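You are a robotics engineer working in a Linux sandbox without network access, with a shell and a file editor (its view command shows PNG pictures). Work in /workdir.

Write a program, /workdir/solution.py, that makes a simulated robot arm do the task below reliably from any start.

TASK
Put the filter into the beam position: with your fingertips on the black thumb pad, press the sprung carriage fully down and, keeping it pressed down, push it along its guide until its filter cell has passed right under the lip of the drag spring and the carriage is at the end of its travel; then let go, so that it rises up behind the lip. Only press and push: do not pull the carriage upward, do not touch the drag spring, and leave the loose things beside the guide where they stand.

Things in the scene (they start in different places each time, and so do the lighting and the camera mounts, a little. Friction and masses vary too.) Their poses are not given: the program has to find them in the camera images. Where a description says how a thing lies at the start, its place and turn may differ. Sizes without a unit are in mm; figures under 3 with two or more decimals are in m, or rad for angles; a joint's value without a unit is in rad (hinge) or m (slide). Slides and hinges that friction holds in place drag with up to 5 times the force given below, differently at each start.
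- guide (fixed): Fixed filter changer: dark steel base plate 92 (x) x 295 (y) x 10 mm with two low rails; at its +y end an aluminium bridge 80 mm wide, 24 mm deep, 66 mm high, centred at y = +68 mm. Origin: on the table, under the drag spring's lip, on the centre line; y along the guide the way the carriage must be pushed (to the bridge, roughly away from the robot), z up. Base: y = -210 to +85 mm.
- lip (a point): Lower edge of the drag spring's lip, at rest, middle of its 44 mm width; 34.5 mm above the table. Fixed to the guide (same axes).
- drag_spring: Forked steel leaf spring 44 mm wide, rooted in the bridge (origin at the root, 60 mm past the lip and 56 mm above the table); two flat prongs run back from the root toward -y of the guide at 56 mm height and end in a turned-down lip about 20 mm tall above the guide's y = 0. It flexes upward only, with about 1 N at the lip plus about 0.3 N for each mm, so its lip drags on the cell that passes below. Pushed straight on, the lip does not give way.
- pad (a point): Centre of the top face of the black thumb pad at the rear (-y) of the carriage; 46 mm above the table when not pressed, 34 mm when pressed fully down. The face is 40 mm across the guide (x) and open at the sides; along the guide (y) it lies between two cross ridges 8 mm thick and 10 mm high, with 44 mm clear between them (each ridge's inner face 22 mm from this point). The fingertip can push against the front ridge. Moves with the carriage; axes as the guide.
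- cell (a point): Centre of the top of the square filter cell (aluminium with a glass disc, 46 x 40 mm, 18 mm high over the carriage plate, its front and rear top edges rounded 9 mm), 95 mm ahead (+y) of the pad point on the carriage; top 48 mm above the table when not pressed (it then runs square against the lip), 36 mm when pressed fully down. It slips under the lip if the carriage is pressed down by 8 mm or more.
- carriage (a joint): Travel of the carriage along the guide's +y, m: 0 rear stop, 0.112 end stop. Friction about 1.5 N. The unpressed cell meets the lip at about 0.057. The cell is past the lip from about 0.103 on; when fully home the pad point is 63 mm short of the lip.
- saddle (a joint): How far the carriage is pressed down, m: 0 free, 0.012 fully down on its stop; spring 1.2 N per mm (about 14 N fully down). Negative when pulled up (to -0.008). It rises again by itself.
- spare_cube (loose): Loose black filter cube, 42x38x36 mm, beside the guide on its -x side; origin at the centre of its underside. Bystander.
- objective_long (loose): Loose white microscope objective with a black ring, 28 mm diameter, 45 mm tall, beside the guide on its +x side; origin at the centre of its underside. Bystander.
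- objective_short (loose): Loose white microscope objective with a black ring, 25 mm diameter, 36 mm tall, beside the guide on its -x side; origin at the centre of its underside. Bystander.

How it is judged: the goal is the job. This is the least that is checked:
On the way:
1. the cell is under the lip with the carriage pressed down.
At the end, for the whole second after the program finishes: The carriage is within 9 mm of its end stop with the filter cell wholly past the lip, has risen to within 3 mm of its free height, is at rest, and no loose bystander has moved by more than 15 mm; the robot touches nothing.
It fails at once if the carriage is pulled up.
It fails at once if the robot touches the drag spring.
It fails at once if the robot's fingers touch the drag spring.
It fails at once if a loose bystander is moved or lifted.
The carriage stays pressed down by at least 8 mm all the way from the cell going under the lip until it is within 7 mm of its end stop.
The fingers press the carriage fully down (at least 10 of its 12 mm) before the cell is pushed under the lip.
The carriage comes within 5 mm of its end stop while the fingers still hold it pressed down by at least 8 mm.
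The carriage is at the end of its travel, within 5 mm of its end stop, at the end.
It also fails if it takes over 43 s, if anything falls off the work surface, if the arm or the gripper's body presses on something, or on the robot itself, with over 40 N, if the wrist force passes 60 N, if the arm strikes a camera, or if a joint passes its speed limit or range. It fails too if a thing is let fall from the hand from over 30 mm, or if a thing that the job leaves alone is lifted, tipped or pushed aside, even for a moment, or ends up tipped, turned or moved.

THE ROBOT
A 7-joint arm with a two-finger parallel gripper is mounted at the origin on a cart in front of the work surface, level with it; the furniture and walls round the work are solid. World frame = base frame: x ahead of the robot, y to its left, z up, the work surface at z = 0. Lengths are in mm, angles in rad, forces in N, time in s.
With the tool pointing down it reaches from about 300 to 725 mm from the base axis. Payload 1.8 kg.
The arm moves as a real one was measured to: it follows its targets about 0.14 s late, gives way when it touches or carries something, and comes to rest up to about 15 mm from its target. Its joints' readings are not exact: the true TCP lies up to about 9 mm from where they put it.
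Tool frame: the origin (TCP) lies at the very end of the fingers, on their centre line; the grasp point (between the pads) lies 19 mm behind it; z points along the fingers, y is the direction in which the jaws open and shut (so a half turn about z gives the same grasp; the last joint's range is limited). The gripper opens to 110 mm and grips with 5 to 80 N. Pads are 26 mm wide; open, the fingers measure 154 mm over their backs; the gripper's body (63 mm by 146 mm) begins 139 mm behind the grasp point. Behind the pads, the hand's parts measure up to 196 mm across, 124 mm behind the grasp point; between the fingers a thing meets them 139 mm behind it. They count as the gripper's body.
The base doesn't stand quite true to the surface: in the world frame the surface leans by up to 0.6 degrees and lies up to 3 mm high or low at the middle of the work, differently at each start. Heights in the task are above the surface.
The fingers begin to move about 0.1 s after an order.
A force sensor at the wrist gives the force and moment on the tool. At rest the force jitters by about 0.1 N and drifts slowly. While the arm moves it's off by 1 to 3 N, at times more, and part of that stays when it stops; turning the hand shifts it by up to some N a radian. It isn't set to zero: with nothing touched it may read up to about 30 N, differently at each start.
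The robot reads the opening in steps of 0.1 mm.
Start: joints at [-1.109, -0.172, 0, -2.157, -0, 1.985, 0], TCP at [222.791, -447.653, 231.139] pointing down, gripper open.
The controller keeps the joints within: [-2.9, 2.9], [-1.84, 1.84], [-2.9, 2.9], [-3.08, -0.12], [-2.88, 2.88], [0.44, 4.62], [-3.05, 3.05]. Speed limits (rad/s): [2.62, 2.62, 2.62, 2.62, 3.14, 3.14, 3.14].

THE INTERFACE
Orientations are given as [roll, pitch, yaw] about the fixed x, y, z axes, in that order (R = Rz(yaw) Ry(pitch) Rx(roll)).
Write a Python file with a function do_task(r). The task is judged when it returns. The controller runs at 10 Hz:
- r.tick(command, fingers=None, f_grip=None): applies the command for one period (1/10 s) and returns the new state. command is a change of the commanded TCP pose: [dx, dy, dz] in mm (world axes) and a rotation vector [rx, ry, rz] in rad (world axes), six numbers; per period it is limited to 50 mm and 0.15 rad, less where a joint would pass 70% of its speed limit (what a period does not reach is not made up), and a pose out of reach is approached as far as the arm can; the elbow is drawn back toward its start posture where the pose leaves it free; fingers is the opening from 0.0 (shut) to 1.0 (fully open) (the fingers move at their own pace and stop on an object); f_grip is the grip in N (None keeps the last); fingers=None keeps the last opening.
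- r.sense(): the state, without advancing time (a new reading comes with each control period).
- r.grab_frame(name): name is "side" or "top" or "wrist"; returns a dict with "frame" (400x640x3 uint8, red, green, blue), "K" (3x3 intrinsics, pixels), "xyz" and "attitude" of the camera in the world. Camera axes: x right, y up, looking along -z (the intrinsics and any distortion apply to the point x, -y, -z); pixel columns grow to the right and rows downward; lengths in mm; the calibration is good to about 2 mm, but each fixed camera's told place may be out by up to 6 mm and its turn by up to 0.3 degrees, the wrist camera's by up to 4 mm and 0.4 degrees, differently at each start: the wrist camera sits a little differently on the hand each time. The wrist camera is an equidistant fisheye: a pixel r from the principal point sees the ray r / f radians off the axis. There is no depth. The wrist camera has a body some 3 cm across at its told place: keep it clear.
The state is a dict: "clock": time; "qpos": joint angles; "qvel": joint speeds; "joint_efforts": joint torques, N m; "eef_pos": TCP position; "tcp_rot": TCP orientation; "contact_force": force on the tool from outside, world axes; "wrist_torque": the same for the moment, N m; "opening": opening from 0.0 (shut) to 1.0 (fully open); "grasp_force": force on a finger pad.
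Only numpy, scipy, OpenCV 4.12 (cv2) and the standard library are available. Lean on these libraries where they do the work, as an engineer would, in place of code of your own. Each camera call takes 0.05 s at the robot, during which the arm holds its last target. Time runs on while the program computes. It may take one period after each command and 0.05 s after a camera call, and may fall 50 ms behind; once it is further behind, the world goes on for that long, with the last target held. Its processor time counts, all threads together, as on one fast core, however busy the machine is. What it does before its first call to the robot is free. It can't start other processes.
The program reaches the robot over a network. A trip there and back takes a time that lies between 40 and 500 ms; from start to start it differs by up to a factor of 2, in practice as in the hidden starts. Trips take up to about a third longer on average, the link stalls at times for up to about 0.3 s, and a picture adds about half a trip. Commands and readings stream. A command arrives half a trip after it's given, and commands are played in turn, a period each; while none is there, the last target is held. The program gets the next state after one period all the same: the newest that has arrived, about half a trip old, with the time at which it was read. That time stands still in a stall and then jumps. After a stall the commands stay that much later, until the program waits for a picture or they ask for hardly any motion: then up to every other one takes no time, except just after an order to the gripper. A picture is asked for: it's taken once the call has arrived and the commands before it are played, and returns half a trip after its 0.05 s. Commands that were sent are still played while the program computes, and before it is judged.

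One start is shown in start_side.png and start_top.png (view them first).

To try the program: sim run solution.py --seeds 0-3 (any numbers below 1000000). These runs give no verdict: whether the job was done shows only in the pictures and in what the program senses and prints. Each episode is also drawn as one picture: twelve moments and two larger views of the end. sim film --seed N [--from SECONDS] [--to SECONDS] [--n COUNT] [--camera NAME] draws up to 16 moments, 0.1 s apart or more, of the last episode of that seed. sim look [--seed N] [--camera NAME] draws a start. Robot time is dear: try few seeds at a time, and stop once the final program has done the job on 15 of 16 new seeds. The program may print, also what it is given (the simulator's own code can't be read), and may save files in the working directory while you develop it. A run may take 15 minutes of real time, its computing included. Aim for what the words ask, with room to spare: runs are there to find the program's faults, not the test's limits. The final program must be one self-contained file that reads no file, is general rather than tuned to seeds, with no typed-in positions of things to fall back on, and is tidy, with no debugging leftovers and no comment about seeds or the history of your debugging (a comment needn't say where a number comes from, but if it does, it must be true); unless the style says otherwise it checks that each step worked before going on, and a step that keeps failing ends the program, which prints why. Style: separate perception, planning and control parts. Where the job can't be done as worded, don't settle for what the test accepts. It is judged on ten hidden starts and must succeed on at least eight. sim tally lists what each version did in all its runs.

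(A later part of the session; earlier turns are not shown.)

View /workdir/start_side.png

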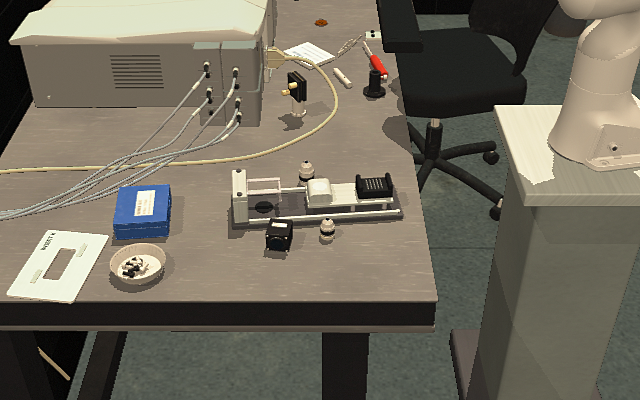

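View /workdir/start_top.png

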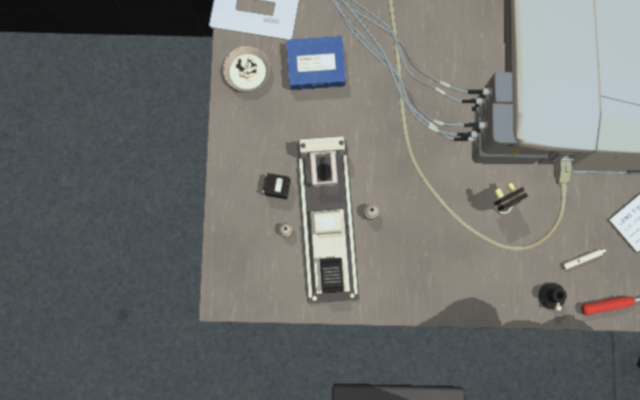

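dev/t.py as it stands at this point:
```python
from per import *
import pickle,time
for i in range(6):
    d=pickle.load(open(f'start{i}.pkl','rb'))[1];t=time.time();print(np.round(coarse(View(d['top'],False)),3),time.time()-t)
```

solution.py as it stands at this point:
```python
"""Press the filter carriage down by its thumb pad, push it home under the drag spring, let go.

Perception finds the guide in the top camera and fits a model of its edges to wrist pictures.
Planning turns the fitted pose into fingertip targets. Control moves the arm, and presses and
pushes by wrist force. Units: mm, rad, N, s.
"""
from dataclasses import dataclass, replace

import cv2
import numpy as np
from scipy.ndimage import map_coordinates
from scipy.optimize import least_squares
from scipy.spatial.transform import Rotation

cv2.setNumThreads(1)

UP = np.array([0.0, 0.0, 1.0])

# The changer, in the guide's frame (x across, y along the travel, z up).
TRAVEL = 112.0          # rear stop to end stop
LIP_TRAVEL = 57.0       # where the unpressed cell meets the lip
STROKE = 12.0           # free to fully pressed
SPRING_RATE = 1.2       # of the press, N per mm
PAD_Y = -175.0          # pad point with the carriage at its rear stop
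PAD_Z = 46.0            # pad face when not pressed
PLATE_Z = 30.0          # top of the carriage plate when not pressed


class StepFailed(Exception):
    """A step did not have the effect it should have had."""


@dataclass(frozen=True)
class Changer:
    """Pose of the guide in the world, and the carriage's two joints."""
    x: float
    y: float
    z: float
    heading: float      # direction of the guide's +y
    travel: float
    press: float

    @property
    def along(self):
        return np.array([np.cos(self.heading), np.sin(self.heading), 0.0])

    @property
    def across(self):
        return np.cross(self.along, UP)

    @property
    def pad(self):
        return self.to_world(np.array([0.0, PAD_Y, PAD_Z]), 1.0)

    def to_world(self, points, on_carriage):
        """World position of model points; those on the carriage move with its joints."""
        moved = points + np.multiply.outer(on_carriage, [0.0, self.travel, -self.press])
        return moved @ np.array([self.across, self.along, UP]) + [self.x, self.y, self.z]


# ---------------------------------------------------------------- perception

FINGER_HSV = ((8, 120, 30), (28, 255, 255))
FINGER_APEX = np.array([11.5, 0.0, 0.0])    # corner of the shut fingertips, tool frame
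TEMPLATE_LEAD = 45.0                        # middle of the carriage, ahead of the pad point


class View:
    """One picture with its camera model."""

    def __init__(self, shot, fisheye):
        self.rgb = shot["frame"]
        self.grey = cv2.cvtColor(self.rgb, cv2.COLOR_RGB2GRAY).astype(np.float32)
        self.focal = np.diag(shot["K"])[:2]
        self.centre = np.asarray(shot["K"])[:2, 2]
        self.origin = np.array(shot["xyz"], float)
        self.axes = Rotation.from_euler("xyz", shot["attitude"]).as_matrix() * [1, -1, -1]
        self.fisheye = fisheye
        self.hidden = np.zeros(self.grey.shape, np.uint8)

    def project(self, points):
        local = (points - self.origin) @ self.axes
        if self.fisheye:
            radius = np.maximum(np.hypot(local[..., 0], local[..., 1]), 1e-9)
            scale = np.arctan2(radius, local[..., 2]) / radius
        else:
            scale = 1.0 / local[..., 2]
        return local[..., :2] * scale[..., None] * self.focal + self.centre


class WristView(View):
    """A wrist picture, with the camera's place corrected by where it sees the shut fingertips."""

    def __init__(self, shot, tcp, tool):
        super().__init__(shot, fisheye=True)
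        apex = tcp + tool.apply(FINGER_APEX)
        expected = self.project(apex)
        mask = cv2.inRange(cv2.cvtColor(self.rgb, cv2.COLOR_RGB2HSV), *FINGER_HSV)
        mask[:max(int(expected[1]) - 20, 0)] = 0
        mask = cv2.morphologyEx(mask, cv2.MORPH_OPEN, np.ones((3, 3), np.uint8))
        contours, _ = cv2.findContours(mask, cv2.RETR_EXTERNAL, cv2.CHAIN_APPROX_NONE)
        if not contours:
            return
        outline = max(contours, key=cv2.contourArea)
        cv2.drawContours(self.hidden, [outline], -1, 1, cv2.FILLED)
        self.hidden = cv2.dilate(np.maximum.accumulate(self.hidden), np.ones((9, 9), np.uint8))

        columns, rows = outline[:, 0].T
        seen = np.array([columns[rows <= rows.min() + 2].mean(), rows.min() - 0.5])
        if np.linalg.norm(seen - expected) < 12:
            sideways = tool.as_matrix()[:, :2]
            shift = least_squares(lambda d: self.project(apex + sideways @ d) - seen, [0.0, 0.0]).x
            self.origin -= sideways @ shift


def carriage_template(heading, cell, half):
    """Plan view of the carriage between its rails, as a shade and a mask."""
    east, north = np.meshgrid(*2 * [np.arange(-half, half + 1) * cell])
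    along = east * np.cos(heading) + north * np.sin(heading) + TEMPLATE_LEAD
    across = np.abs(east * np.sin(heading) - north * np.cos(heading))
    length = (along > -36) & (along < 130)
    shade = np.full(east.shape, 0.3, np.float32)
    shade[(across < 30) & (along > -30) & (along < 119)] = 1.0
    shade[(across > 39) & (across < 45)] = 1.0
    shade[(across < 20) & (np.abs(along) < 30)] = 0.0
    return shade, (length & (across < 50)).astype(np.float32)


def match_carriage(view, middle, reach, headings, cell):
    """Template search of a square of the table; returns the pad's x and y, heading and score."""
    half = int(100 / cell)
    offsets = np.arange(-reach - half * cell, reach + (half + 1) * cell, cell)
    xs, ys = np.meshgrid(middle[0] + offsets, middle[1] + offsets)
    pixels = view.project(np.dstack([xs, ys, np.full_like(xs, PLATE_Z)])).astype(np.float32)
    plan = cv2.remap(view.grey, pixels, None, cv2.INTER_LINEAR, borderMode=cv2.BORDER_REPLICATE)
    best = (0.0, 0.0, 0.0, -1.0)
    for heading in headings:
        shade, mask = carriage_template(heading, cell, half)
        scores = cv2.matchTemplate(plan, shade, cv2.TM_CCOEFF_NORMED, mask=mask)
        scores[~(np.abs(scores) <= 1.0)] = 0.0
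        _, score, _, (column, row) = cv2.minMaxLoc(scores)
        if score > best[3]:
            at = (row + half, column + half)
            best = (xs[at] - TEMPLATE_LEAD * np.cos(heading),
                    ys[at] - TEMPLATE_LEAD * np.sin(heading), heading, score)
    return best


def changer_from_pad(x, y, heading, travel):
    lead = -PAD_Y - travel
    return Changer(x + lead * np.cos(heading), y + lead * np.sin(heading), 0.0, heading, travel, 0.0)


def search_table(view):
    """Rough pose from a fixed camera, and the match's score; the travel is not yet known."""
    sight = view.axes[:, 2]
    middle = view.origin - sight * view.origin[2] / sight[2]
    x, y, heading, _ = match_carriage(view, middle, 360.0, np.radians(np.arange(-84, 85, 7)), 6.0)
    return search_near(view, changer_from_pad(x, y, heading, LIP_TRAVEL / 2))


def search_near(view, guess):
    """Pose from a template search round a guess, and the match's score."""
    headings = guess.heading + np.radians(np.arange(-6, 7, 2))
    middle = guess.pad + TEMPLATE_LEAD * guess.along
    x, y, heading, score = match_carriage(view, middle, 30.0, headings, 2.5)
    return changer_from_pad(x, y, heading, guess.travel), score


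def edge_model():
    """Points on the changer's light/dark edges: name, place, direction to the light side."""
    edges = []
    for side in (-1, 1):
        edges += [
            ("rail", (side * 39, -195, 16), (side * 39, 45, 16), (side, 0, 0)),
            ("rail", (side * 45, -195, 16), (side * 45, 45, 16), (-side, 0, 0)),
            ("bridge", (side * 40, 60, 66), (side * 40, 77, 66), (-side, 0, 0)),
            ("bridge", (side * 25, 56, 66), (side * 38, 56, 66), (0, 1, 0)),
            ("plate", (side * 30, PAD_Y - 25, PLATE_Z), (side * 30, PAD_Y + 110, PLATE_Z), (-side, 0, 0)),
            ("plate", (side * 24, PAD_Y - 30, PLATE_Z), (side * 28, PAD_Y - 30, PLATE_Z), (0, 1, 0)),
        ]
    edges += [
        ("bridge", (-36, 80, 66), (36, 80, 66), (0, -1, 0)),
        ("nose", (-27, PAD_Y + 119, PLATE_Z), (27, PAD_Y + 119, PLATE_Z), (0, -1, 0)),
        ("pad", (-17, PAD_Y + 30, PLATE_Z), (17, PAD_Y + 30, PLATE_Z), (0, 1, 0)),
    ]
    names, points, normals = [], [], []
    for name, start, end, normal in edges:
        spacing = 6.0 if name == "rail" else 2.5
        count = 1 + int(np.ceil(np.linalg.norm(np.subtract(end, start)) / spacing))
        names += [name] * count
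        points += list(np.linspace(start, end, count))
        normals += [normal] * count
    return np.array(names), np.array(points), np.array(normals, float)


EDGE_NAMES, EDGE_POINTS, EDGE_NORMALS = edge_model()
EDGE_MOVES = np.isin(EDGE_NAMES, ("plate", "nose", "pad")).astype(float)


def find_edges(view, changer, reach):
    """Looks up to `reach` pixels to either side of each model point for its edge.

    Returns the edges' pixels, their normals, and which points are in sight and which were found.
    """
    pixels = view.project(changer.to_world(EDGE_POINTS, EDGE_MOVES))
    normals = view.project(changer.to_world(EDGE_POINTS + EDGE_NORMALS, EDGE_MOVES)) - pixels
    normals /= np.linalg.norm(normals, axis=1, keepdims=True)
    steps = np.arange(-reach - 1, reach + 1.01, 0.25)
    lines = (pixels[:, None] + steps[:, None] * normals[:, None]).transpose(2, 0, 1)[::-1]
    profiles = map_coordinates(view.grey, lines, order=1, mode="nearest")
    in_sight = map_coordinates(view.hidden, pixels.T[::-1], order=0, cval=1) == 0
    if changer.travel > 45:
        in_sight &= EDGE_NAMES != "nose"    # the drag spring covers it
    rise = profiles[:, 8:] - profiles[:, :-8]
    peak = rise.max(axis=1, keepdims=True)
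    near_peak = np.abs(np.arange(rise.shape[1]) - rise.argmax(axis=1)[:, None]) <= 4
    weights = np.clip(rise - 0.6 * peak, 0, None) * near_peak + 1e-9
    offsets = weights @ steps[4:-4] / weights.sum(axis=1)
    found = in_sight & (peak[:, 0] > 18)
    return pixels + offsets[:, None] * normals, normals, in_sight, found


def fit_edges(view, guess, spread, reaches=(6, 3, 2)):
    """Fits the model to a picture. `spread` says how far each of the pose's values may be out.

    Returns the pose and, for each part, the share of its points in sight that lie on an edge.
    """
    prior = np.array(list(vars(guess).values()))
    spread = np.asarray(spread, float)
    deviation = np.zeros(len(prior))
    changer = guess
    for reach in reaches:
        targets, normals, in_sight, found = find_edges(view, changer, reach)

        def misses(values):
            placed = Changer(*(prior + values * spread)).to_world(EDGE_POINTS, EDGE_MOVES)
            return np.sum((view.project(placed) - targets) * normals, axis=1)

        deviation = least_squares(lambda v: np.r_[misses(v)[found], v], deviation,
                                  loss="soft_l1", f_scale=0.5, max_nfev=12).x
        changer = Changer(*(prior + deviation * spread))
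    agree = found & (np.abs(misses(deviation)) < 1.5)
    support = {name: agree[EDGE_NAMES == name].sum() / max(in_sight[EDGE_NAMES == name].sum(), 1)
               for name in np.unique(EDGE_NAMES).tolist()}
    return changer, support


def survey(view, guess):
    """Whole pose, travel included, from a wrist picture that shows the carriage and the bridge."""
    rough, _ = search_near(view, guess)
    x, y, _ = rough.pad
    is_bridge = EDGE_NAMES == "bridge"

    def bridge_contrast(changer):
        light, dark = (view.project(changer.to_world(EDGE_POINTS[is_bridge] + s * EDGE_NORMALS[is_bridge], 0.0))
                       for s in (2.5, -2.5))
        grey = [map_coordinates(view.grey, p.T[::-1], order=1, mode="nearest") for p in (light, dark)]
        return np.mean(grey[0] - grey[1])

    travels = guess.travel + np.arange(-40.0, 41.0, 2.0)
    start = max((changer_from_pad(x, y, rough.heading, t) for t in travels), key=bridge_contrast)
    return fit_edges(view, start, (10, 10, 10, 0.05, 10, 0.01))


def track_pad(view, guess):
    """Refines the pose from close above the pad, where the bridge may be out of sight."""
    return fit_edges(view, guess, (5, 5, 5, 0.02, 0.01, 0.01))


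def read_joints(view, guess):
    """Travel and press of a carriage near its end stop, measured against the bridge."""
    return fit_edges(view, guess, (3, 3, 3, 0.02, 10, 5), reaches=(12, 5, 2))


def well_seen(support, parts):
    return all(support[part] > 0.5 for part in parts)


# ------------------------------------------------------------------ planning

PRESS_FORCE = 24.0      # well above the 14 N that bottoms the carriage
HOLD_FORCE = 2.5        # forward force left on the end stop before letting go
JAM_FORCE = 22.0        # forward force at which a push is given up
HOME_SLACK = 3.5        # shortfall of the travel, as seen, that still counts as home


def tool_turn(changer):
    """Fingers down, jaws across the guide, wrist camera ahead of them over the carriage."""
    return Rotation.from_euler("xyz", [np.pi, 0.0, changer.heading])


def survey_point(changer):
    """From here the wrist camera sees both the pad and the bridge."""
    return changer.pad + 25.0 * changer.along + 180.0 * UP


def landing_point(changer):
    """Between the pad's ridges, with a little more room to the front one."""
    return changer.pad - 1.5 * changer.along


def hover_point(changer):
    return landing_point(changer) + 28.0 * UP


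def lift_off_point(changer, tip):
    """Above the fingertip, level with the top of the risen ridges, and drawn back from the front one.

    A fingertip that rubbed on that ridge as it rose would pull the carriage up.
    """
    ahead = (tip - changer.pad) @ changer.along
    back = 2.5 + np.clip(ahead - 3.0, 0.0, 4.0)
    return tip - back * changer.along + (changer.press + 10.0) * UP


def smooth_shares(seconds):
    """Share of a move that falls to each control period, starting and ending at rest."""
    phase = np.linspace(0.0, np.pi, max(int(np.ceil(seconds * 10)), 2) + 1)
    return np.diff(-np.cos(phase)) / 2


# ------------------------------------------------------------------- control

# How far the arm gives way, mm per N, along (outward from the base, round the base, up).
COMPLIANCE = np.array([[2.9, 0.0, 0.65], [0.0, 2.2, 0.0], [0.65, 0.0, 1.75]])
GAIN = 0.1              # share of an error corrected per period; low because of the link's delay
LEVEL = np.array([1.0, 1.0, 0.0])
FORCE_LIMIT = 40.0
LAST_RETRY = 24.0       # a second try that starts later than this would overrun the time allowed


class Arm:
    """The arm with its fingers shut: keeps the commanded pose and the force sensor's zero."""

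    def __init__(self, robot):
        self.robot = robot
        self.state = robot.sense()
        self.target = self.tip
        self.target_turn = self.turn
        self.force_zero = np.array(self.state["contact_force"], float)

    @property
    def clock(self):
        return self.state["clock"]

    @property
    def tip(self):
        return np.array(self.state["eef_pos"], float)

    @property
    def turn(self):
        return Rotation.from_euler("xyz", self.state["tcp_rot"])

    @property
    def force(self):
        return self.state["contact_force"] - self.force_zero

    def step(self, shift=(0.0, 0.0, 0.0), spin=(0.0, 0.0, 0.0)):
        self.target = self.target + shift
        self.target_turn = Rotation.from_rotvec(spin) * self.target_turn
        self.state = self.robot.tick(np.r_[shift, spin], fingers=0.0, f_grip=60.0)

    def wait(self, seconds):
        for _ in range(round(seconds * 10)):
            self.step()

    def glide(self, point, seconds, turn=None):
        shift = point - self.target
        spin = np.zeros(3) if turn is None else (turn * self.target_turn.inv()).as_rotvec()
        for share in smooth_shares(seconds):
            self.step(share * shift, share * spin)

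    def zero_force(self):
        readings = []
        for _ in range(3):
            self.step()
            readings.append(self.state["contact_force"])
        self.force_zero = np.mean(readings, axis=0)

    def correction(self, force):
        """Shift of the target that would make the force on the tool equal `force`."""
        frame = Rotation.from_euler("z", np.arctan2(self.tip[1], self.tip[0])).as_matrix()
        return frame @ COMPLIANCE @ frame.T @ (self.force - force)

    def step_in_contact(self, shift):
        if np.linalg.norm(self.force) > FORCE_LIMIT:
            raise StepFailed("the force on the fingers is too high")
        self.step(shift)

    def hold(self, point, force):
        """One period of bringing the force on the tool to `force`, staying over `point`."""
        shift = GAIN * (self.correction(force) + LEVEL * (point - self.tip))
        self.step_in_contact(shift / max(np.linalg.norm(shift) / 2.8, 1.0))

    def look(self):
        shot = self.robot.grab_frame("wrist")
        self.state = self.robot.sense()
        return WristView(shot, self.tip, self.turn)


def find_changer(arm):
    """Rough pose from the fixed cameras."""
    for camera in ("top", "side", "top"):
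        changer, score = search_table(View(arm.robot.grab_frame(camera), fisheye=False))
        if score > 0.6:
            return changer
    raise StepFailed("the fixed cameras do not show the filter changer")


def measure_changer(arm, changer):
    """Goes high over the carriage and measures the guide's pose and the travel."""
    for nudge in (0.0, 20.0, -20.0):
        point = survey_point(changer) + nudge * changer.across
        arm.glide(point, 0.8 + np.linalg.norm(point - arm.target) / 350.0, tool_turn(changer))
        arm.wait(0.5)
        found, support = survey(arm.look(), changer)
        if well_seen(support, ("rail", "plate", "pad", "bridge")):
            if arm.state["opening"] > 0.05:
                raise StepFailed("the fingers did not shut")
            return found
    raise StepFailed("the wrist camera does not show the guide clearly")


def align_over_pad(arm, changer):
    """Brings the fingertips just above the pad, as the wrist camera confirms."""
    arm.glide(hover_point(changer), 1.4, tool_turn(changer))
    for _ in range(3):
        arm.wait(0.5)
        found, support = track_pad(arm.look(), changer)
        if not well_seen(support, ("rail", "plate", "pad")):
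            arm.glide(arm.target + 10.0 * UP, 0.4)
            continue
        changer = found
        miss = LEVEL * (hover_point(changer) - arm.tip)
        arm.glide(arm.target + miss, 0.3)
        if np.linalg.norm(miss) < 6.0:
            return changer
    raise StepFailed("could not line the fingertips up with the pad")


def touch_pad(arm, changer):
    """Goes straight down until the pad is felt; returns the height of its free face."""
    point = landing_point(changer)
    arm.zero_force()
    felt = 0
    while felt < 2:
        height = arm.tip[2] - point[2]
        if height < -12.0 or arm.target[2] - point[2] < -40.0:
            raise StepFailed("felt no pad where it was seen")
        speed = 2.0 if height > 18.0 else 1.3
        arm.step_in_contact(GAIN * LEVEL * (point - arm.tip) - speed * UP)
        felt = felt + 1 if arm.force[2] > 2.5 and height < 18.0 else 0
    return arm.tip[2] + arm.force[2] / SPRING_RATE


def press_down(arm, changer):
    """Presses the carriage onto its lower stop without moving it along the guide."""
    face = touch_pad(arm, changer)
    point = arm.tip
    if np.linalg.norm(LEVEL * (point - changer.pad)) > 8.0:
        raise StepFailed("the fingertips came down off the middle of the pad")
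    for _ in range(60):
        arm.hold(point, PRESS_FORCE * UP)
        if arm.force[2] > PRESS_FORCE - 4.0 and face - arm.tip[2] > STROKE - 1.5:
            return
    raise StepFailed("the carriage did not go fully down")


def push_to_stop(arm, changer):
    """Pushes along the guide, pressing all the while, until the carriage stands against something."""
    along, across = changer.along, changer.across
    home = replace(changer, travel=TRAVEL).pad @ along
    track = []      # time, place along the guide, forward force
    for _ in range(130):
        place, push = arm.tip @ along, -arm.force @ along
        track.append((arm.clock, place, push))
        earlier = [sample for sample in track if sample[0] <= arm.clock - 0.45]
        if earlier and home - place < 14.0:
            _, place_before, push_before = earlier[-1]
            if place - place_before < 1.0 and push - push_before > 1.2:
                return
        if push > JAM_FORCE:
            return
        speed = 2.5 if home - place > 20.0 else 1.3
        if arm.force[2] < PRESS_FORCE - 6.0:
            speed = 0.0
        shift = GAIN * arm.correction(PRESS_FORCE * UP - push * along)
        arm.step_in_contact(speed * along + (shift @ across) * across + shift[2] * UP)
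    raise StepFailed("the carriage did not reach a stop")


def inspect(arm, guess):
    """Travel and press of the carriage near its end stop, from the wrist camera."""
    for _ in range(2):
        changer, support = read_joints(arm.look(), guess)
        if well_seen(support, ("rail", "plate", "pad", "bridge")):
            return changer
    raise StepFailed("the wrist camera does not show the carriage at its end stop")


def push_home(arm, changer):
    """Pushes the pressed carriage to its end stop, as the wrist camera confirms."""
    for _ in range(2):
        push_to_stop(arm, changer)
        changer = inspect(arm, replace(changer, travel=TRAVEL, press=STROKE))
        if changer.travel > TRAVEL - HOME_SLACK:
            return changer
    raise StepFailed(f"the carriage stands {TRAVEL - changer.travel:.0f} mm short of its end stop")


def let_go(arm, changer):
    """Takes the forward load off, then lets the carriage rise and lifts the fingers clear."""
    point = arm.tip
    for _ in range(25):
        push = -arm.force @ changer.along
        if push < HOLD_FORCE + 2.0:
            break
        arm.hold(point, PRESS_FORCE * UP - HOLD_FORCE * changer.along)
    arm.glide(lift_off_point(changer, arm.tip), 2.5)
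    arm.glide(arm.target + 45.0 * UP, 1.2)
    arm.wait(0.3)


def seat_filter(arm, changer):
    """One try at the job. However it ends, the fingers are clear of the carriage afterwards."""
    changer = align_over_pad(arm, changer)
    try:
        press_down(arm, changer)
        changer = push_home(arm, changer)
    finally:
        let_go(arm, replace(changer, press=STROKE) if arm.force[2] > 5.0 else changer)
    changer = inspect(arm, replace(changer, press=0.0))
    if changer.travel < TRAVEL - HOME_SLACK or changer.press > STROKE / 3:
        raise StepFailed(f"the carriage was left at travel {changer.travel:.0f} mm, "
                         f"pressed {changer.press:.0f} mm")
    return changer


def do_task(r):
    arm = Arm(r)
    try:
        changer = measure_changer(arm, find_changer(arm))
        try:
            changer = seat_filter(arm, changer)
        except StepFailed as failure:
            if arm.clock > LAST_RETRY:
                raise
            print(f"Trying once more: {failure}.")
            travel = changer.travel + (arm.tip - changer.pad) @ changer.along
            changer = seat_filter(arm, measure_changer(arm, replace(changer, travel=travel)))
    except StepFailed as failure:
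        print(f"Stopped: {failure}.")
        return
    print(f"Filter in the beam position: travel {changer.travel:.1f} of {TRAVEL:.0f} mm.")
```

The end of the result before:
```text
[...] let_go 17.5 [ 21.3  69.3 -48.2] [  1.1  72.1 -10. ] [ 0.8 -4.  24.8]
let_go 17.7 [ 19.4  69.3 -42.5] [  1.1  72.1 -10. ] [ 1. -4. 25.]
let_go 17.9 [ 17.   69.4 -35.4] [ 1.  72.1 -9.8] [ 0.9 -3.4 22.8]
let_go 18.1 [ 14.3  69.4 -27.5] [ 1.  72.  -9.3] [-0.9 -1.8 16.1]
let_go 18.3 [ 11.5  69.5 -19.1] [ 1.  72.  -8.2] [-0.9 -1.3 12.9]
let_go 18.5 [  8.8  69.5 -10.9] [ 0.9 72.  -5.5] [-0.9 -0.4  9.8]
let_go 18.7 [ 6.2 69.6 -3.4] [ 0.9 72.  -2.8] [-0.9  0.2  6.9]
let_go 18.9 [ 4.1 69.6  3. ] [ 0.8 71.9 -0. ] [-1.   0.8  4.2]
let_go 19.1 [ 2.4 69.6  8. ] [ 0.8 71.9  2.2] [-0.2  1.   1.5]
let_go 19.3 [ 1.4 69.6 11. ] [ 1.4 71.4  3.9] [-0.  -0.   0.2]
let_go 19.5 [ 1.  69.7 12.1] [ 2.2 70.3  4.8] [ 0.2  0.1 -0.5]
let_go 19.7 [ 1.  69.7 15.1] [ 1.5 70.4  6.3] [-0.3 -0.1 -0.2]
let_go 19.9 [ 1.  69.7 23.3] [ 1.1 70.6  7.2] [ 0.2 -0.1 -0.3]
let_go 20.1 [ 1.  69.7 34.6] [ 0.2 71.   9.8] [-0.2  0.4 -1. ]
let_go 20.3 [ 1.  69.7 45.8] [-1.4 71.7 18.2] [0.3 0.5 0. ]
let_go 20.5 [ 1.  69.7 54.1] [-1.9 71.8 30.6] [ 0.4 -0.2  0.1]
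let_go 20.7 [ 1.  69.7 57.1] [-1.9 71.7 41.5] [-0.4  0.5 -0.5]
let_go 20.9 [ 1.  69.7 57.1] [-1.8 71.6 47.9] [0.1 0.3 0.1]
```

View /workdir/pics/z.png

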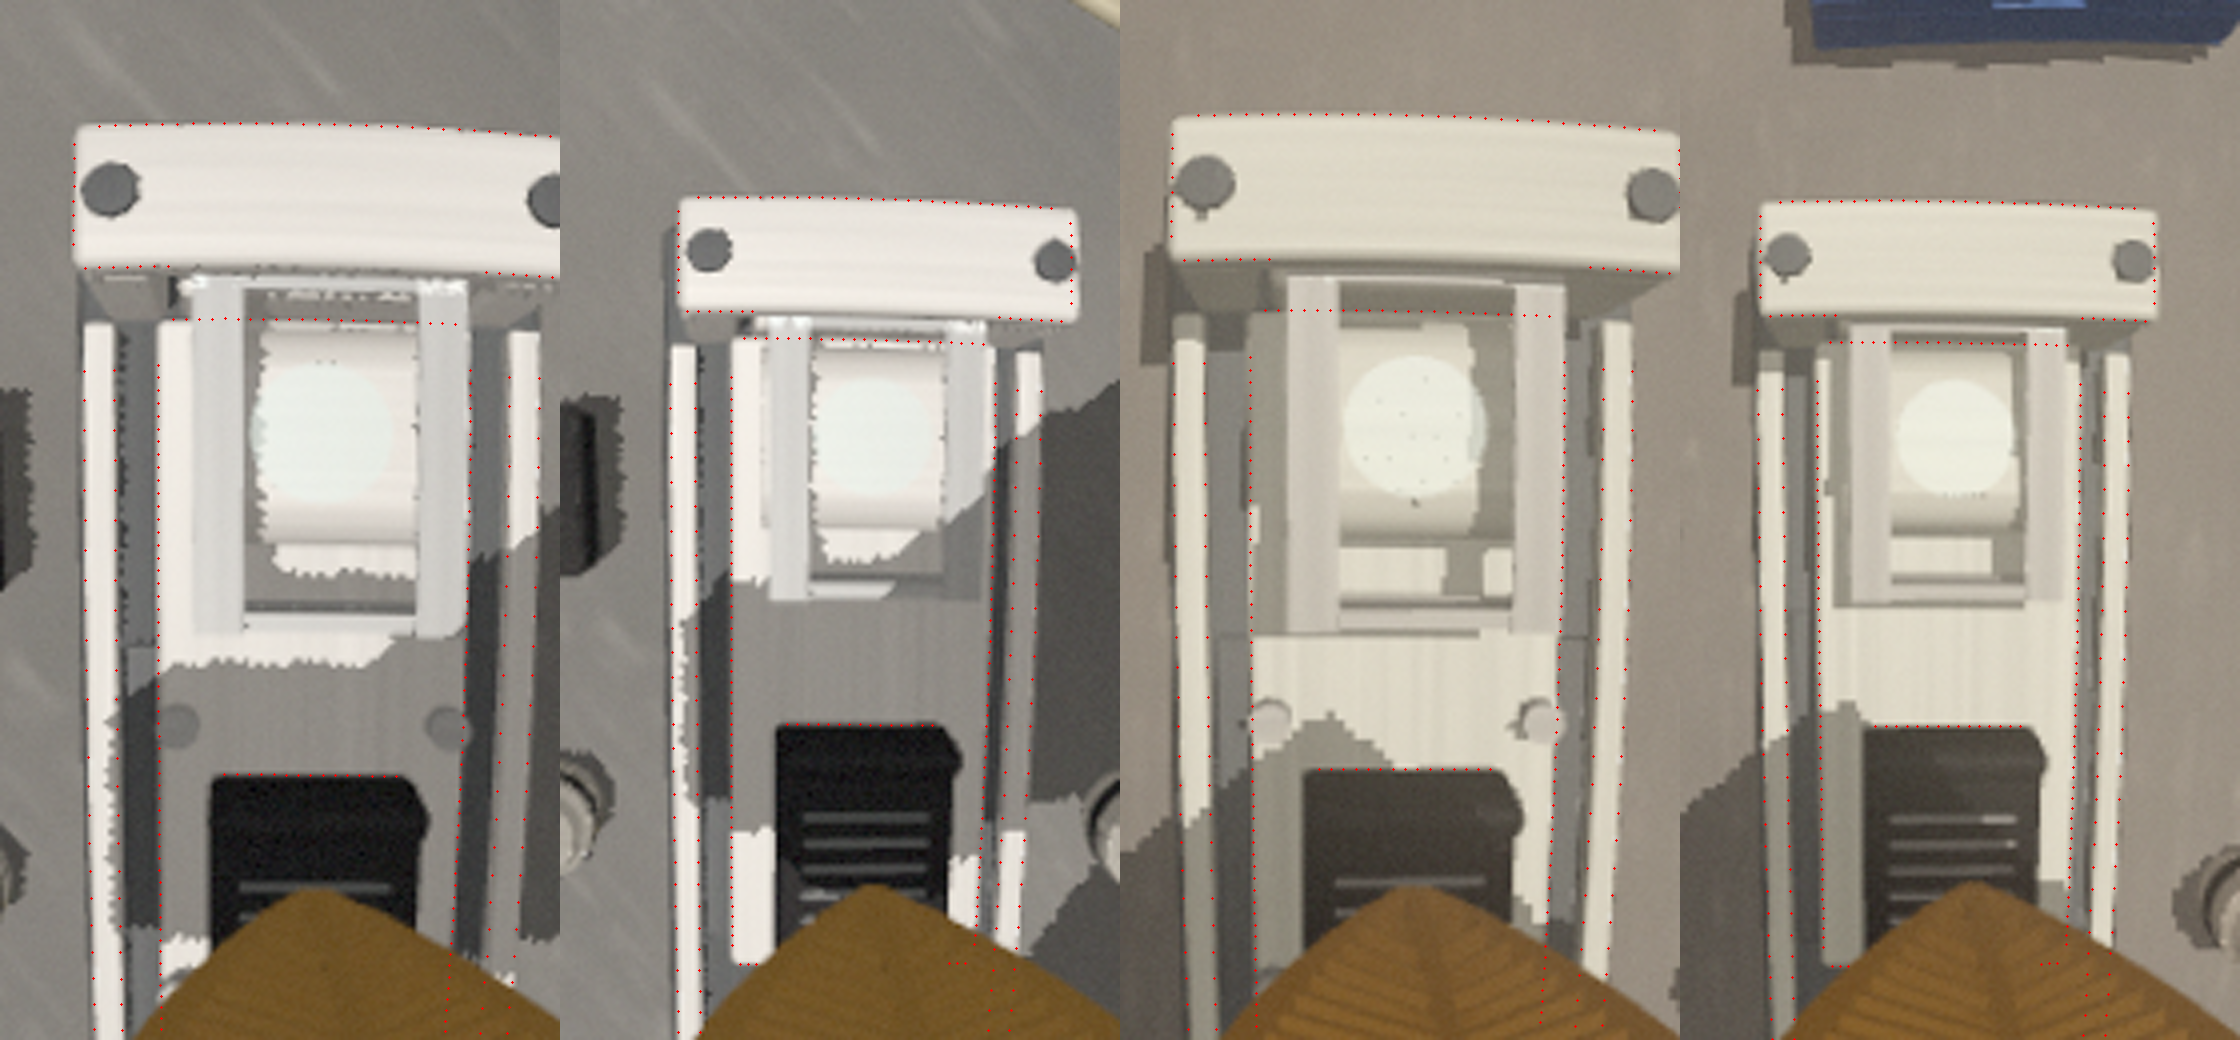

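```bash
cd /workdir/dev; python3 - <<'E'
s=open('head.py').read()
s=s.replace('''("plate", (side * 30, PAD_Y - 25, PLATE_Z), (side * 30, PAD_Y + 110, PLATE_Z), (-side, 0, 0)),''','''("plate", (side * 30.4, PAD_Y - 25, PLATE_Z), (side * 30.4, PAD_Y + 90, PLATE_Z), (-side, 0, 0)),''')
s=s.replace("reaches=(12, 5, 2)","reaches=(12, 5, 2)")
open('head.py','w').write(s)
s=open('tail.py').read()
s=s.replace("PRESS_FORCE = 24.0","PRESS_FORCE = 26.0").replace("home - place < 14.0","home - place < 11.0")
s=s.replace("self.step_in_contact(shift / max","self.step(shift / max")
s=s.replace("FORCE_LIMIT = 40.0","FORCE_LIMIT = 38.0").replace("JAM_FORCE = 22.0","JAM_FORCE = 20.0")
open('tail.py','w').write(s)
E
cat head.py tail.py > ../solution.py
cat > t5.py <<'E'
import sys; sys.path.insert(0,'..')
from solution import *
import pickle,glob
np.set_printoptions(precision=1,suppress=True)
W=lambda f,s:WristView(f,s['eef_pos'],Rotation.from_euler('xyz',s['tcp_rot']))
for fn in sorted(glob.glob('log_*.pkl')):
    LOG,SH,RES=pickle.load(open(fn,'rb'))
    c=Changer(**RES[0][2]); c,sup=survey(W(*SH[1][1:]),c); c,sup=track_pad(W(*SH[2][1:]),c); print(c.pad,round(c.travel,1))
    for g in (112,104,120):
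      a,s1=read_joints(W(*SH[-2][1:]),replace(c,travel=g,press=12)); b,s2=read_joints(W(*SH[-1][1:]),replace(a,press=0 if g==112 else 12))
      print('  ',np.array([a.travel,a.press,b.travel,b.press]))
for i in range(6):
    d=pickle.load(open(f'start{i}.pkl','rb'))[1]
    for n in('top','side'):
        c,s=search_table(View(d[n],False));print(n,c.pad,round(c.heading,2),round(s,2),end='   ')
    print()
E
python3 t5.py
```

```text
[469.8 281.1  48.4] 37.5
   [109.6  10.6 109.3  -2.5]
   [109.6  10.6 109.3  -2.4]
   [109.6  10.6 109.3  -2.4]
[484.8 240.6  45.9] 11.8
   [109.7  11.3 109.6  -0.3]
   [109.7  11.3 109.5  -0.1]
   [115.7  11.3 109.6  -0.1]
[502.4 259.9  44.6] 27.5
   [110.2  11.8 109.9  -0.8]
   [110.2  11.8 109.9  -0.7]
   [110.2  11.8 109.9  -0.7]
top [460.9 123.6  46. ] 0.28 0.85   side [ 400.2 -168.5   46. ] 1.41 0.54   
top [470.1 276.   46. ] -0.7 0.87   side [ 402.4 -151.4   46. ] 1.41 0.54   
top [504.5 256.8  46. ] -0.33 0.83   side [ 414.6 -139.1   46. ] 1.27 0.54   
top [478.2 243.6  46. ] 0.03 0.87   side [479.5 234.4  46. ] 0.07 0.61   
top [510.5 339.2  46. ] -0.65 0.86   side [ 406.2 -164.2   46. ] 1.41 0.55   
top [412.3 217.7  46. ] 0.03 0.86   side [415.6 220.9  46. ] 0.03 0.59
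```

```bash
cd /workdir/dev; cat > t6.py <<'E'
import sys; sys.path.insert(0,'..')
from solution import *
import pickle,glob
np.set_printoptions(precision=1,suppress=True)
W=lambda f,s:WristView(f,s['eef_pos'],Rotation.from_euler('xyz',s['tcp_rot']))
def edges(v,c,x,z,y0,y1,mv):
    ys=np.arange(y0,y1,.1); P=np.array([[[xx,y,z] for y in ys] for xx in x],float)
    uv=v.project(c.to_world(P,np.full(P.shape[:2],mv))); g=map_coordinates(v.grey,uv.transpose(2,0,1)[::-1],order=1).mean(0)
    d=g[14:]-g[:-14]; from scipy.signal import find_peaks
    return [(round(float(ys[i+7]),1),int(d[i])) for i in find_peaks(abs(d),height=10,distance=12)[0]]
for fn in sorted(glob.glob('log_*.pkl')):
    LOG,SH,RES=pickle.load(open(fn,'rb'))
    v=W(*SH[1][1:]); c,sup=survey(v,Changer(**RES[0][2]))
    print('base rear',edges(v,c,range(-28,-10),10,-220,-203,0),'lip',edges(v,c,range(-20,-15),56,-8,6,0),'bridge',edges(v,c,range(-28,-24),66,50,86,0))
    v=W(*SH[2][1:]);c,_=track_pad(v,c); print('  stripes rel pad',[(round(a+175,1),b) for a,b in edges(v,c,range(-10,10),46,-175,-135,1)])
    v=W(*SH[-2][1:]);a,_=read_joints(v,replace(c,travel=112,press=12))
    print('  home',round(a.travel,1),'lip',edges(v,a,range(-20,-15),56,-8,6,0),'bridge',edges(v,a,range(-28,-24),66,50,86,0),'railend',edges(v,a,range(-43,-40),16,48,62,0),'cell',[(round(a+175,1),b) for a,b in edges(v,a,range(-10,10),39,-110,-50,1)])
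    v=W(*SH[-1][1:]);a,_=read_joints(v,replace(a,press=0))
    print('  stripes rel pad',[(round(a+175,1),b) for a,b in edges(v,a,range(-10,10),46,-180,-135,1)])
E
python3 t6.py
```

```text
base rear [] lip [(-4.0, 41)] bridge [(56.8, 58), (80.2, -61)]
  stripes rel pad [(1.4, -17), (3.3, 50), (5.8, -38), (9.4, 39), (11.7, -37), (32.8, 100)]
  home 109.6 lip [(-3.7, -11)] bridge [(56.1, 64), (79.8, -80)] railend [(54.8, -86)] cell [(71.1, 45), (75.8, -33), (77.4, 19), (79.6, 11), (82.5, 13), (109.9, -12), (115.2, -17), (116.8, 14), (118.2, -60), (122.4, 23)]
  stripes rel pad [(-1.9, 35), (0.6, -37), (4.4, 40), (6.8, -35), (10.5, 34), (12.9, -38), (33.1, 75)]
base rear [] lip [(-6.9, -11), (-3.2, 71)] bridge [(56.4, 64), (79.8, -63)]
  stripes rel pad [(3.5, 26), (5.8, -30), (9.6, 25), (11.9, -31), (32.7, 81)]
  home 109.7 lip [(-4.7, -48), (-3.3, 27)] bridge [(56.2, 66), (80.1, -57)] railend [(49.9, -59), (54.8, -44)] cell [(74.0, -51), (77.6, 22), (84.3, 17), (115.2, -37), (118.3, -24)]
  stripes rel pad [(-1.9, 30), (0.6, -23), (4.4, 26), (6.4, -28), (10.6, 35), (12.5, -28), (32.9, 112)]
base rear [] lip [(-4.6, 26), (-2.1, 35)] bridge [(56.3, 58), (80.1, -83), (81.5, 14)]
  stripes rel pad [(3.6, 75), (5.9, -72), (9.8, 86), (12.0, -73), (18.6, -10), (25.5, -12), (33.0, 100), (35.8, 46)]
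  home 110.2 lip [(-3.4, -13)] bridge [(55.9, 83), (80.4, -68)] railend [(50.5, -12), (51.9, 11), (55.4, -89)] cell [(69.8, 25), (71.5, 10), (75.8, -48), (78.1, 20), (81.2, 11), (84.2, 13), (109.5, -12), (111.1, -16), (114.9, -13), (116.6, 17), (118.1, -72), (122.7, 34)]
  stripes rel pad [(-1.8, 79), (-0.3, -70), (4.0, 70), (6.4, -50), (10.2, 62), (12.6, -72), (19.7, -10), (25.6, -13), (27.5, -10), (33.0, 73), (36.3, 47)]
```

```bash
cd /workdir; (cat solution.py; cat <<'E'
def do_task(r):
    arm=Arm(r); c=measure_changer(arm,find_changer(arm)); c=align_over_pad(arm,c); print('start',c.travel)
    press_down(arm,c); a=c.along; p0=arm.tip
    def shove(sg,F,v):
        for i in range(120):
            p=-sg*arm.force@a
            if p>F: break
            sh=GAIN*arm.correction(30*UP-sg*p*a); arm.step(sg*v*a+(sh@c.across)*c.across+sh[2]*UP)
        arm.wait(.4); print('tip',round((arm.tip-p0)@a,1),'F',round(arm.force@a,1))
    shove(-1,9,2.)
    k,_=fit_edges(arm.look(),replace(c,travel=0,press=12),(.01,.01,1,.02,5,3)); print('rear',k.travel)
    push_to_stop(arm,c); print('tip',round((arm.tip-p0)@a,1),'F',round(arm.force@a,1))
    k=inspect(arm,replace(c,travel=112,press=12)); print('home',k.travel,(k.pad-c.pad)@a,(arm.tip-k.pad)@a)
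    for F in (11,17):
        shove(1,F,1.5); k=inspect(arm,replace(c,travel=112,press=12)); print('home',k.travel,(k.pad-c.pad)@a,(arm.tip-k.pad)@a)
E
) > cap.py; sim run cap.py --seeds 2
```

```text
seed 2: ran (28.06 s, 0.5 s of it while the program computed)
  peaks (forces smoothed over 0.04 s; joint_speed as a share of its limit): {'wrist_N': 36.11, 'joint_speed': 0.26}
  printed:
    start 27.46435509072866
    tip -31.7 F 10.8
    rear -3.907984907676561
    tip 82.4 F -5.5
    home 110.03482029682426 81.9560286178955 0.23897306616999942
    tip 83.2 F -11.7
    home 110.44110399978 82.44598649264364 0.4348524542660646
    tip 84.7 F -18.1
    home 110.91134848382735 82.35590585658638 2.0243965716356103
seed 2 drawn, picture: /workdir/pics/film_14_2.png
1 run
```

```bash
cd /workdir/dev; python3 - <<'E'
s=open('head.py').read()
s=s.replace('''            ("bridge", (side * 40, 60, 66), (side * 40, 77, 66), (-side, 0, 0)),
            ("bridge", (side * 25, 56, 66), (side * 38, 56, 66), (0, 1, 0)),
''','''            ("bridge", (side * 40, BRIDGE_Y - 8, 66), (side * 40, BRIDGE_Y + 9, 66), (-side, 0, 0)),
            ("bridge", (side * 25, BRIDGE_Y - 12, 66), (side * 38, BRIDGE_Y - 12, 66), (0, 1, 0)),
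''').replace('(-36, 80, 66), (36, 80, 66)','(-36, BRIDGE_Y + 12, 66), (36, BRIDGE_Y + 12, 66)')
s=s.replace('''plate when not pressed
''','''plate when not pressed
BRIDGE_Y = 70.0         # nominally 68; set so that a carriage on its end stop is seen at TRAVEL
''')
s=s.replace("from a fixed camera, and","from the top camera, and")
open('head.py','w').write(s)
s=open('tail.py').read()
s=s.replace("HOME_SLACK = 3.5","HOME_SLACK = 3.0")
s=s.replace('''    """Rough pose from the fixed cameras."""
    for camera in ("top", "side", "top"):
        changer, score = search_table(View(arm.robot.grab_frame(camera), fisheye=False))''','''    """Rough pose from the top camera."""
    for _ in range(2):
        changer, score = search_table(View(arm.robot.grab_frame("top"), fisheye=False))''').replace("the fixed cameras do not show","the top camera does not show")
s=s.replace('''    finally:
        let_go(arm, replace(changer, press=STROKE) if arm.force[2] > 5.0 else changer)''','''    finally:
        let_go(arm, changer)''').replace("(changer.press + 10.0) * UP","(STROKE + 10.0) * UP")
s=s.replace("Above the fingertip, level with the top of the risen ridges, and drawn back from the front one.","Above the pressed pad, level with the risen ridges' tops, and drawn back from the front one.")
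open('tail.py','w').write(s)
E
cat head.py tail.py > ../solution.py; cd ..; rm dev/log_*; cat solution.py dev/wrap.py > cap.py; sim run cap.py --seeds 10-15
```

```text
seed 10: ran (24.45 s, 0.59 s of it while the program computed)
  peaks (forces smoothed over 0.04 s; joint_speed as a share of its limit): {'wrist_N': 30.4, 'joint_speed': 0.27}
  printed:
    Filter in the beam position: travel 111.5 of 112 mm.
    id 618_199 pad [494.8 275.3  44.9] head -29 travel 24.2 face 8.3 land [0.2 0.5] pressed [  0.3   0.2 -14.2] [ 2.7 -1.7 22.5]
    push depth 14.0..14.8 Fz 20.2..26.6 Ffwd med 6.3 max 8.7 side -2.4..2.7, advance-expected -0.3
    release: along -2.0..0.1  minFz -0.8 max back force 1.0 seen [(111.5, 12.0, 1.2), (111.5, -0.5, 1.8)]
seed 11: ran (23.81 s, 0.6 s of it while the program computed)
  peaks (forces smoothed over 0.04 s; joint_speed as a share of its limit): {'wrist_N': 27.6, 'joint_speed': 0.25}
  printed:
    Filter in the beam position: travel 111.7 of 112 mm.
    id 593_206 pad [477.  290.1  41.5] head -32 travel 5.8 face 5.9 land [ 0.1 -0. ] pressed [  0.2  -0.2 -14. ] [ 3.1 -1.5 22.7]
    push depth 13.3..14.1 Fz 19.4..26.6 Ffwd med 4.3 max 7.1 side -1.6..3.1, advance-expected -0.6
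    release: along -2.3..0.1  minFz -0.4 max back force 0.6 seen [(111.7, 12.1, -0.1), (111.7, -0.5, 1.5)]
seed 12: ran (24.46 s, 0.61 s of it while the program computed)
  peaks (forces smoothed over 0.04 s; joint_speed as a share of its limit): {'wrist_N': 31.97, 'joint_speed': 0.24}
  printed:
    Filter in the beam position: travel 111.8 of 112 mm.
    id 587_218 pad [444.8 240.8  48.8] head -8 travel 16.1 face 1.7 land [-0.2 -1.2] pressed [ -0.1  -1.4 -13.8] [ 2.4 -3.6 23. ]
    push depth 12.8..14.0 Fz 20.8..26.7 Ffwd med 6.9 max 9.6 side -2.9..2.5, advance-expected -0.6
    release: along -1.0..0.1  minFz -0.4 max back force 0.2 seen [(112.1, 11.9, -1.6), (111.8, -0.2, 0.3)]
seed 13: ran (24.92 s, 0.59 s of it while the program computed)
  peaks (forces smoothed over 0.04 s; joint_speed as a share of its limit): {'wrist_N': 30.46, 'joint_speed': 0.24}
  printed:
    Filter in the beam position: travel 111.8 of 112 mm.
    id 641_209 pad [494.5 224.6  47.8] head -5 travel 1.5 face 3.5 land [ 0.7 -0.6] pressed [  0.8  -0.9 -14.2] [ 1.7 -3.5 23.9]
    push depth 14.0..14.4 Fz 20.8..27.0 Ffwd med 4.4 max 6.7 side -1.7..1.5, advance-expected -2.0
    release: along -1.2..0.4  minFz -0.7 max back force 0.4 seen [(112.1, 10.6, -0.6), (111.8, -1.1, 0.9)]
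seed 14: ran (22.82 s, 0.64 s of it while the program computed)
  peaks (forces smoothed over 0.04 s; joint_speed as a share of its limit): {'wrist_N': 28.36, 'joint_speed': 0.25}
  printed:
    Filter in the beam position: travel 111.4 of 112 mm.
    id 575_286 pad [437.8 243.4  45.4] head 16 travel 30.6 face 4.3 land [-0.1 -1.3] pressed [ -0.   -0.1 -14.1] [ 0.4 -2.5 23.2]
    push depth 13.5..14.2 Fz 21.0..26.8 Ffwd med 2.8 max 5.1 side -1.4..0.9, advance-expected -3.6
    release: along -0.5..0.1  minFz -0.5 max back force 0.4 seen [(111.9, 11.7, -1.6), (111.4, -1.0, -1.4)]
seed 15: ran (23.68 s, 0.61 s of it while the program computed)
  peaks (forces smoothed over 0.04 s; joint_speed as a share of its limit): {'wrist_N': 28.38, 'joint_speed': 0.28}
  printed:
    Filter in the beam position: travel 111.5 of 112 mm.
    id 577_208 pad [476.7 311.9  44.9] head -43 travel 27.0 face 3.7 land [-0.4 -0.8] pressed [ -0.3  -1.  -13.8] [ 3.6 -0.5 22.9]
    push depth 13.7..14.2 Fz 20.2..26.6 Ffwd med 5.0 max 7.7 side -3.0..3.8, advance-expected -0.2
    release: along -3.4..0.2  minFz -1.1 max back force 1.6 seen [(111.2, 11.8, 0.1), (111.5, -1.1, -0.9)]
seed 10 drawn, picture: /workdir/pics/film_20_10.png
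seed 11 drawn, picture: /workdir/pics/film_20_11.png
seed 12 drawn, picture: /workdir/pics/film_20_12.png
seed 13 drawn, picture: /workdir/pics/film_20_13.png
seed 14 drawn, picture: /workdir/pics/film_20_14.png
seed 15 drawn, picture: /workdir/pics/film_20_15.png
6 run
```

```bash
cd /workdir/dev; python3 - <<'E'
s=open('tail.py').read()
s=s.replace("+ 28.0 * UP","+ 33.0 * UP").replace("height > 18.0","height > 22.0").replace("height < 18.0","height < 22.0")
s=s.replace("LAST_RETRY = 24.0       # a second try that starts later than this would overrun the time allowed","LAST_RETRY = 23.0       # a second try that starts later than this may overrun the time allowed")
open('tail.py','w').write(s)
E
cat head.py tail.py > ../solution.py; cd ..; (cat solution.py; cat <<'E'
_p=push_home; N=[0]
def push_home(arm,c):
    N[0]+=1
    if N[0]==1: raise StepFailed("injected")
    return _p(arm,c)
E
cat dev/wrap.py) > cap.py; sim run cap.py --seeds 3; python3 -m pyflakes solution.py; awk 'length>110' solution.py
```

```text
seed 3: ran (38.48 s, 0.4 s of it while the program computed)
  peaks (forces smoothed over 0.04 s; joint_speed as a share of its limit): {'wrist_N': 33.06, 'joint_speed': 0.23}
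  printed:
    Trying once more: injected.
    Filter in the beam position: travel 112.0 of 112 mm.
    id 601_163 pad [466.  133.1  43.9] head 15 travel 2.4 face 2.7 land [ 0.  -1.2] pressed [  0.1  -1.3 -14. ] [-0.3 -4.  23.9]
    push depth 12.2..14.2 Fz 22.7..27.2 Ffwd med 7.8 max 10.4 side -0.5..0.7, advance-expected -1.7
    release: along -108.3..0.1  minFz -0.8 max back force 0.2 seen [(112.5, 9.7, -1.4), (112.0, -1.4, -0.1)]
seed 3 drawn, picture: /workdir/pics/film_21_3.png
1 run
        light, dark = (view.project(changer.to_world(EDGE_POINTS[is_bridge] + s * EDGE_NORMALS[is_bridge], 0.0))
```

```bash
cd /workdir/dev; python3 - <<'E'
s=open('head.py').read()
a=s.index('    is_bridge ='); b=s.index('    travels =')
s=s[:a]+'''    points, normals = EDGE_POINTS[EDGE_NAMES == "bridge"], EDGE_NORMALS[EDGE_NAMES == "bridge"]

    def bridge_contrast(changer):
        sides = (view.project(changer.to_world(points + s * normals, 0.0)) for s in (2.5, -2.5))
        light, dark = (map_coordinates(view.grey, p.T[::-1], order=1, mode="nearest") for p in sides)
        return np.mean(light - dark)

'''+s[b:]
open('head.py','w').write(s)
E
cat head.py tail.py > ../solution.py; cd ..; cat solution.py dev/wrap.py > cap.py; sim run cap.py --seeds 100-107 | grep -v drawn
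```

```text
seed 100: ran (22.63 s, 0.65 s of it while the program computed)
  peaks (forces smoothed over 0.04 s; joint_speed as a share of its limit): {'wrist_N': 27.52, 'joint_speed': 0.26}
  printed:
    Filter in the beam position: travel 111.3 of 112 mm.
    id 626_251 pad [487.1 288.9  44.6] head -9 travel 46.0 face 5.5 land [ 0.6 -0.7] pressed [  0.7   1.1 -13.7] [ 1.8 -1.6 22.2]
    push depth 13.4..14.0 Fz 18.5..26.5 Ffwd med 1.9 max 4.6 side -1.6..1.8, advance-expected -5.0
    release: along -2.0..0.3  minFz -0.4 max back force 0.6 seen [(111.4, 13.3, -1.1), (111.3, 0.4, 1.0)]
seed 101: ran (25.65 s, 0.61 s of it while the program computed)
  peaks (forces smoothed over 0.04 s; joint_speed as a share of its limit): {'wrist_N': 32.64, 'joint_speed': 0.23}
  printed:
    Filter in the beam position: travel 112.0 of 112 mm.
    id 616_184 pad [472.1 188.6  44.4] head 0 travel 13.3 face 3.5 land [-0.1 -0.8] pressed [ -0.   -0.9 -14.1] [ 0.8 -3.7 22.5]
    push depth 12.8..14.6 Fz 22.0..29.1 Ffwd med 6.8 max 9.1 side -2.1..1.6, advance-expected -0.9
    release: along -0.7..0.2  minFz -0.9 max back force 0.2 seen [(112.6, 10.6, -1.1), (112.0, 0.1, 1.3)]
seed 102: ran (23.69 s, 0.63 s of it while the program computed)
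  peaks (forces smoothed over 0.04 s; joint_speed as a share of its limit): {'wrist_N': 28.94, 'joint_speed': 0.25}
  printed:
    Filter in the beam position: travel 111.2 of 112 mm.
    id 629_222 pad [480.3 247.   39.8] head -9 travel 33.0 face 8.7 land [0.1 0.1] pressed [  0.1  -0.2 -13.6] [ 1.9 -3.1 23.2]
    push depth 13.3..13.7 Fz 19.3..26.7 Ffwd med 3.2 max 5.5 side -1.2..1.7, advance-expected -1.1
    release: along -0.7..0.5  minFz -0.6 max back force 0.0 seen [(111.7, 11.0, -0.1), (111.2, -0.9, 1.9)]
seed 103: ran (23.86 s, 0.78 s of it while the program computed)
  peaks (forces smoothed over 0.04 s; joint_speed as a share of its limit): {'wrist_N': 32.73, 'joint_speed': 0.25}
  printed:
    Filter in the beam position: travel 111.5 of 112 mm.
    id 570_255 pad [460.4 154.8  42.1] head 39 travel 41.9 face 4.9 land [ 0.2 -1.2] pressed [  0.2  -1.4 -13.6] [-1.2 -3.5 22.9]
    push depth 13.0..13.7 Fz 23.3..26.9 Ffwd med 7.8 max 10.4 side -1.5..0.7, advance-expected -0.2
    release: along -1.0..0.1  minFz -0.7 max back force 0.4 seen [(112.3, 12.4, -5.2), (111.5, 1.5, -0.2)]
seed 104: ran (24.08 s, 0.57 s of it while the program computed)
  peaks (forces smoothed over 0.04 s; joint_speed as a share of its limit): {'wrist_N': 28.15, 'joint_speed': 0.25}
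  printed:
    Filter in the beam position: travel 111.7 of 112 mm.
    id 580_207 pad [461.7 281.   45.5] head -28 travel 17.2 face 4.7 land [ 0.3 -0.3] pressed [  0.3  -0.6 -13.6] [ 3.1 -1.9 23.4]
    push depth 13.4..14.0 Fz 19.6..26.5 Ffwd med 4.3 max 7.0 side -1.7..3.0, advance-expected -0.6
    release: along -1.9..0.1  minFz -1.0 max back force 1.1 seen [(111.4, 12.3, 0.4), (111.7, -0.5, 0.5)]
seed 105: ran (24.42 s, 0.55 s of it while the program computed)
  peaks (forces smoothed over 0.04 s; joint_speed as a share of its limit): {'wrist_N': 31.57, 'joint_speed': 0.23}
  printed:
    Filter in the beam position: travel 111.6 of 112 mm.
    id 654_204 pad [506.  206.3  48.7] head -2 travel 17.8 face 4.7 land [ 0.9 -0.8] pressed [  0.9  -1.1 -13.8] [ 1.3 -3.5 22.2]
    push depth 13.7..13.9 Fz 21.1..26.7 Ffwd med 6.0 max 8.3 side -1.4..1.4, advance-expected -1.5
    release: along -1.0..0.3  minFz -1.1 max back force 0.6 seen [(111.7, 11.3, -0.5), (111.6, -0.1, 0.9)]
seed 106: ran (23.83 s, 0.57 s of it while the program computed)
  peaks (forces smoothed over 0.04 s; joint_speed as a share of its limit): {'wrist_N': 32.12, 'joint_speed': 0.24}
  printed:
    Filter in the beam position: travel 111.8 of 112 mm.
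    id 625_231 pad [486.1 245.9  45.9] head -2 travel 46.1 face 4.5 land [ 0.8 -0.7] pressed [  0.8  -0.9 -14.2] [ 1.3 -3.1 23.8]
    push depth 13.5..14.3 Fz 22.5..26.4 Ffwd med 7.5 max 9.6 side -0.9..1.4, advance-expected -1.4
    release: along -0.7..0.2  minFz -0.5 max back force 0.3 seen [(112.4, 10.6, -0.8), (111.8, -0.1, 0.3)]
seed 107: ran (23.37 s, 0.43 s of it while the program computed)
  peaks (forces smoothed over 0.04 s; joint_speed as a share of its limit): {'wrist_N': 29.4, 'joint_speed': 0.24}
  printed:
    Filter in the beam position: travel 111.1 of 112 mm.
    id 600_249 pad [487.6 163.1  43.5] head 38 travel 23.1 face 6.4 land [ 0.3 -1.3] pressed [  0.2  -1.6 -13.4] [-1.6 -3.7 23. ]
    push depth 13.2..13.5 Fz 20.3..26.9 Ffwd med 3.7 max 6.3 side -1.7..1.4, advance-expected -1.6
    release: along -0.5..0.1  minFz -1.0 max back force 0.2 seen [(111.8, 11.2, -0.6), (111.1, 0.9, -0.2)]
8 run
```

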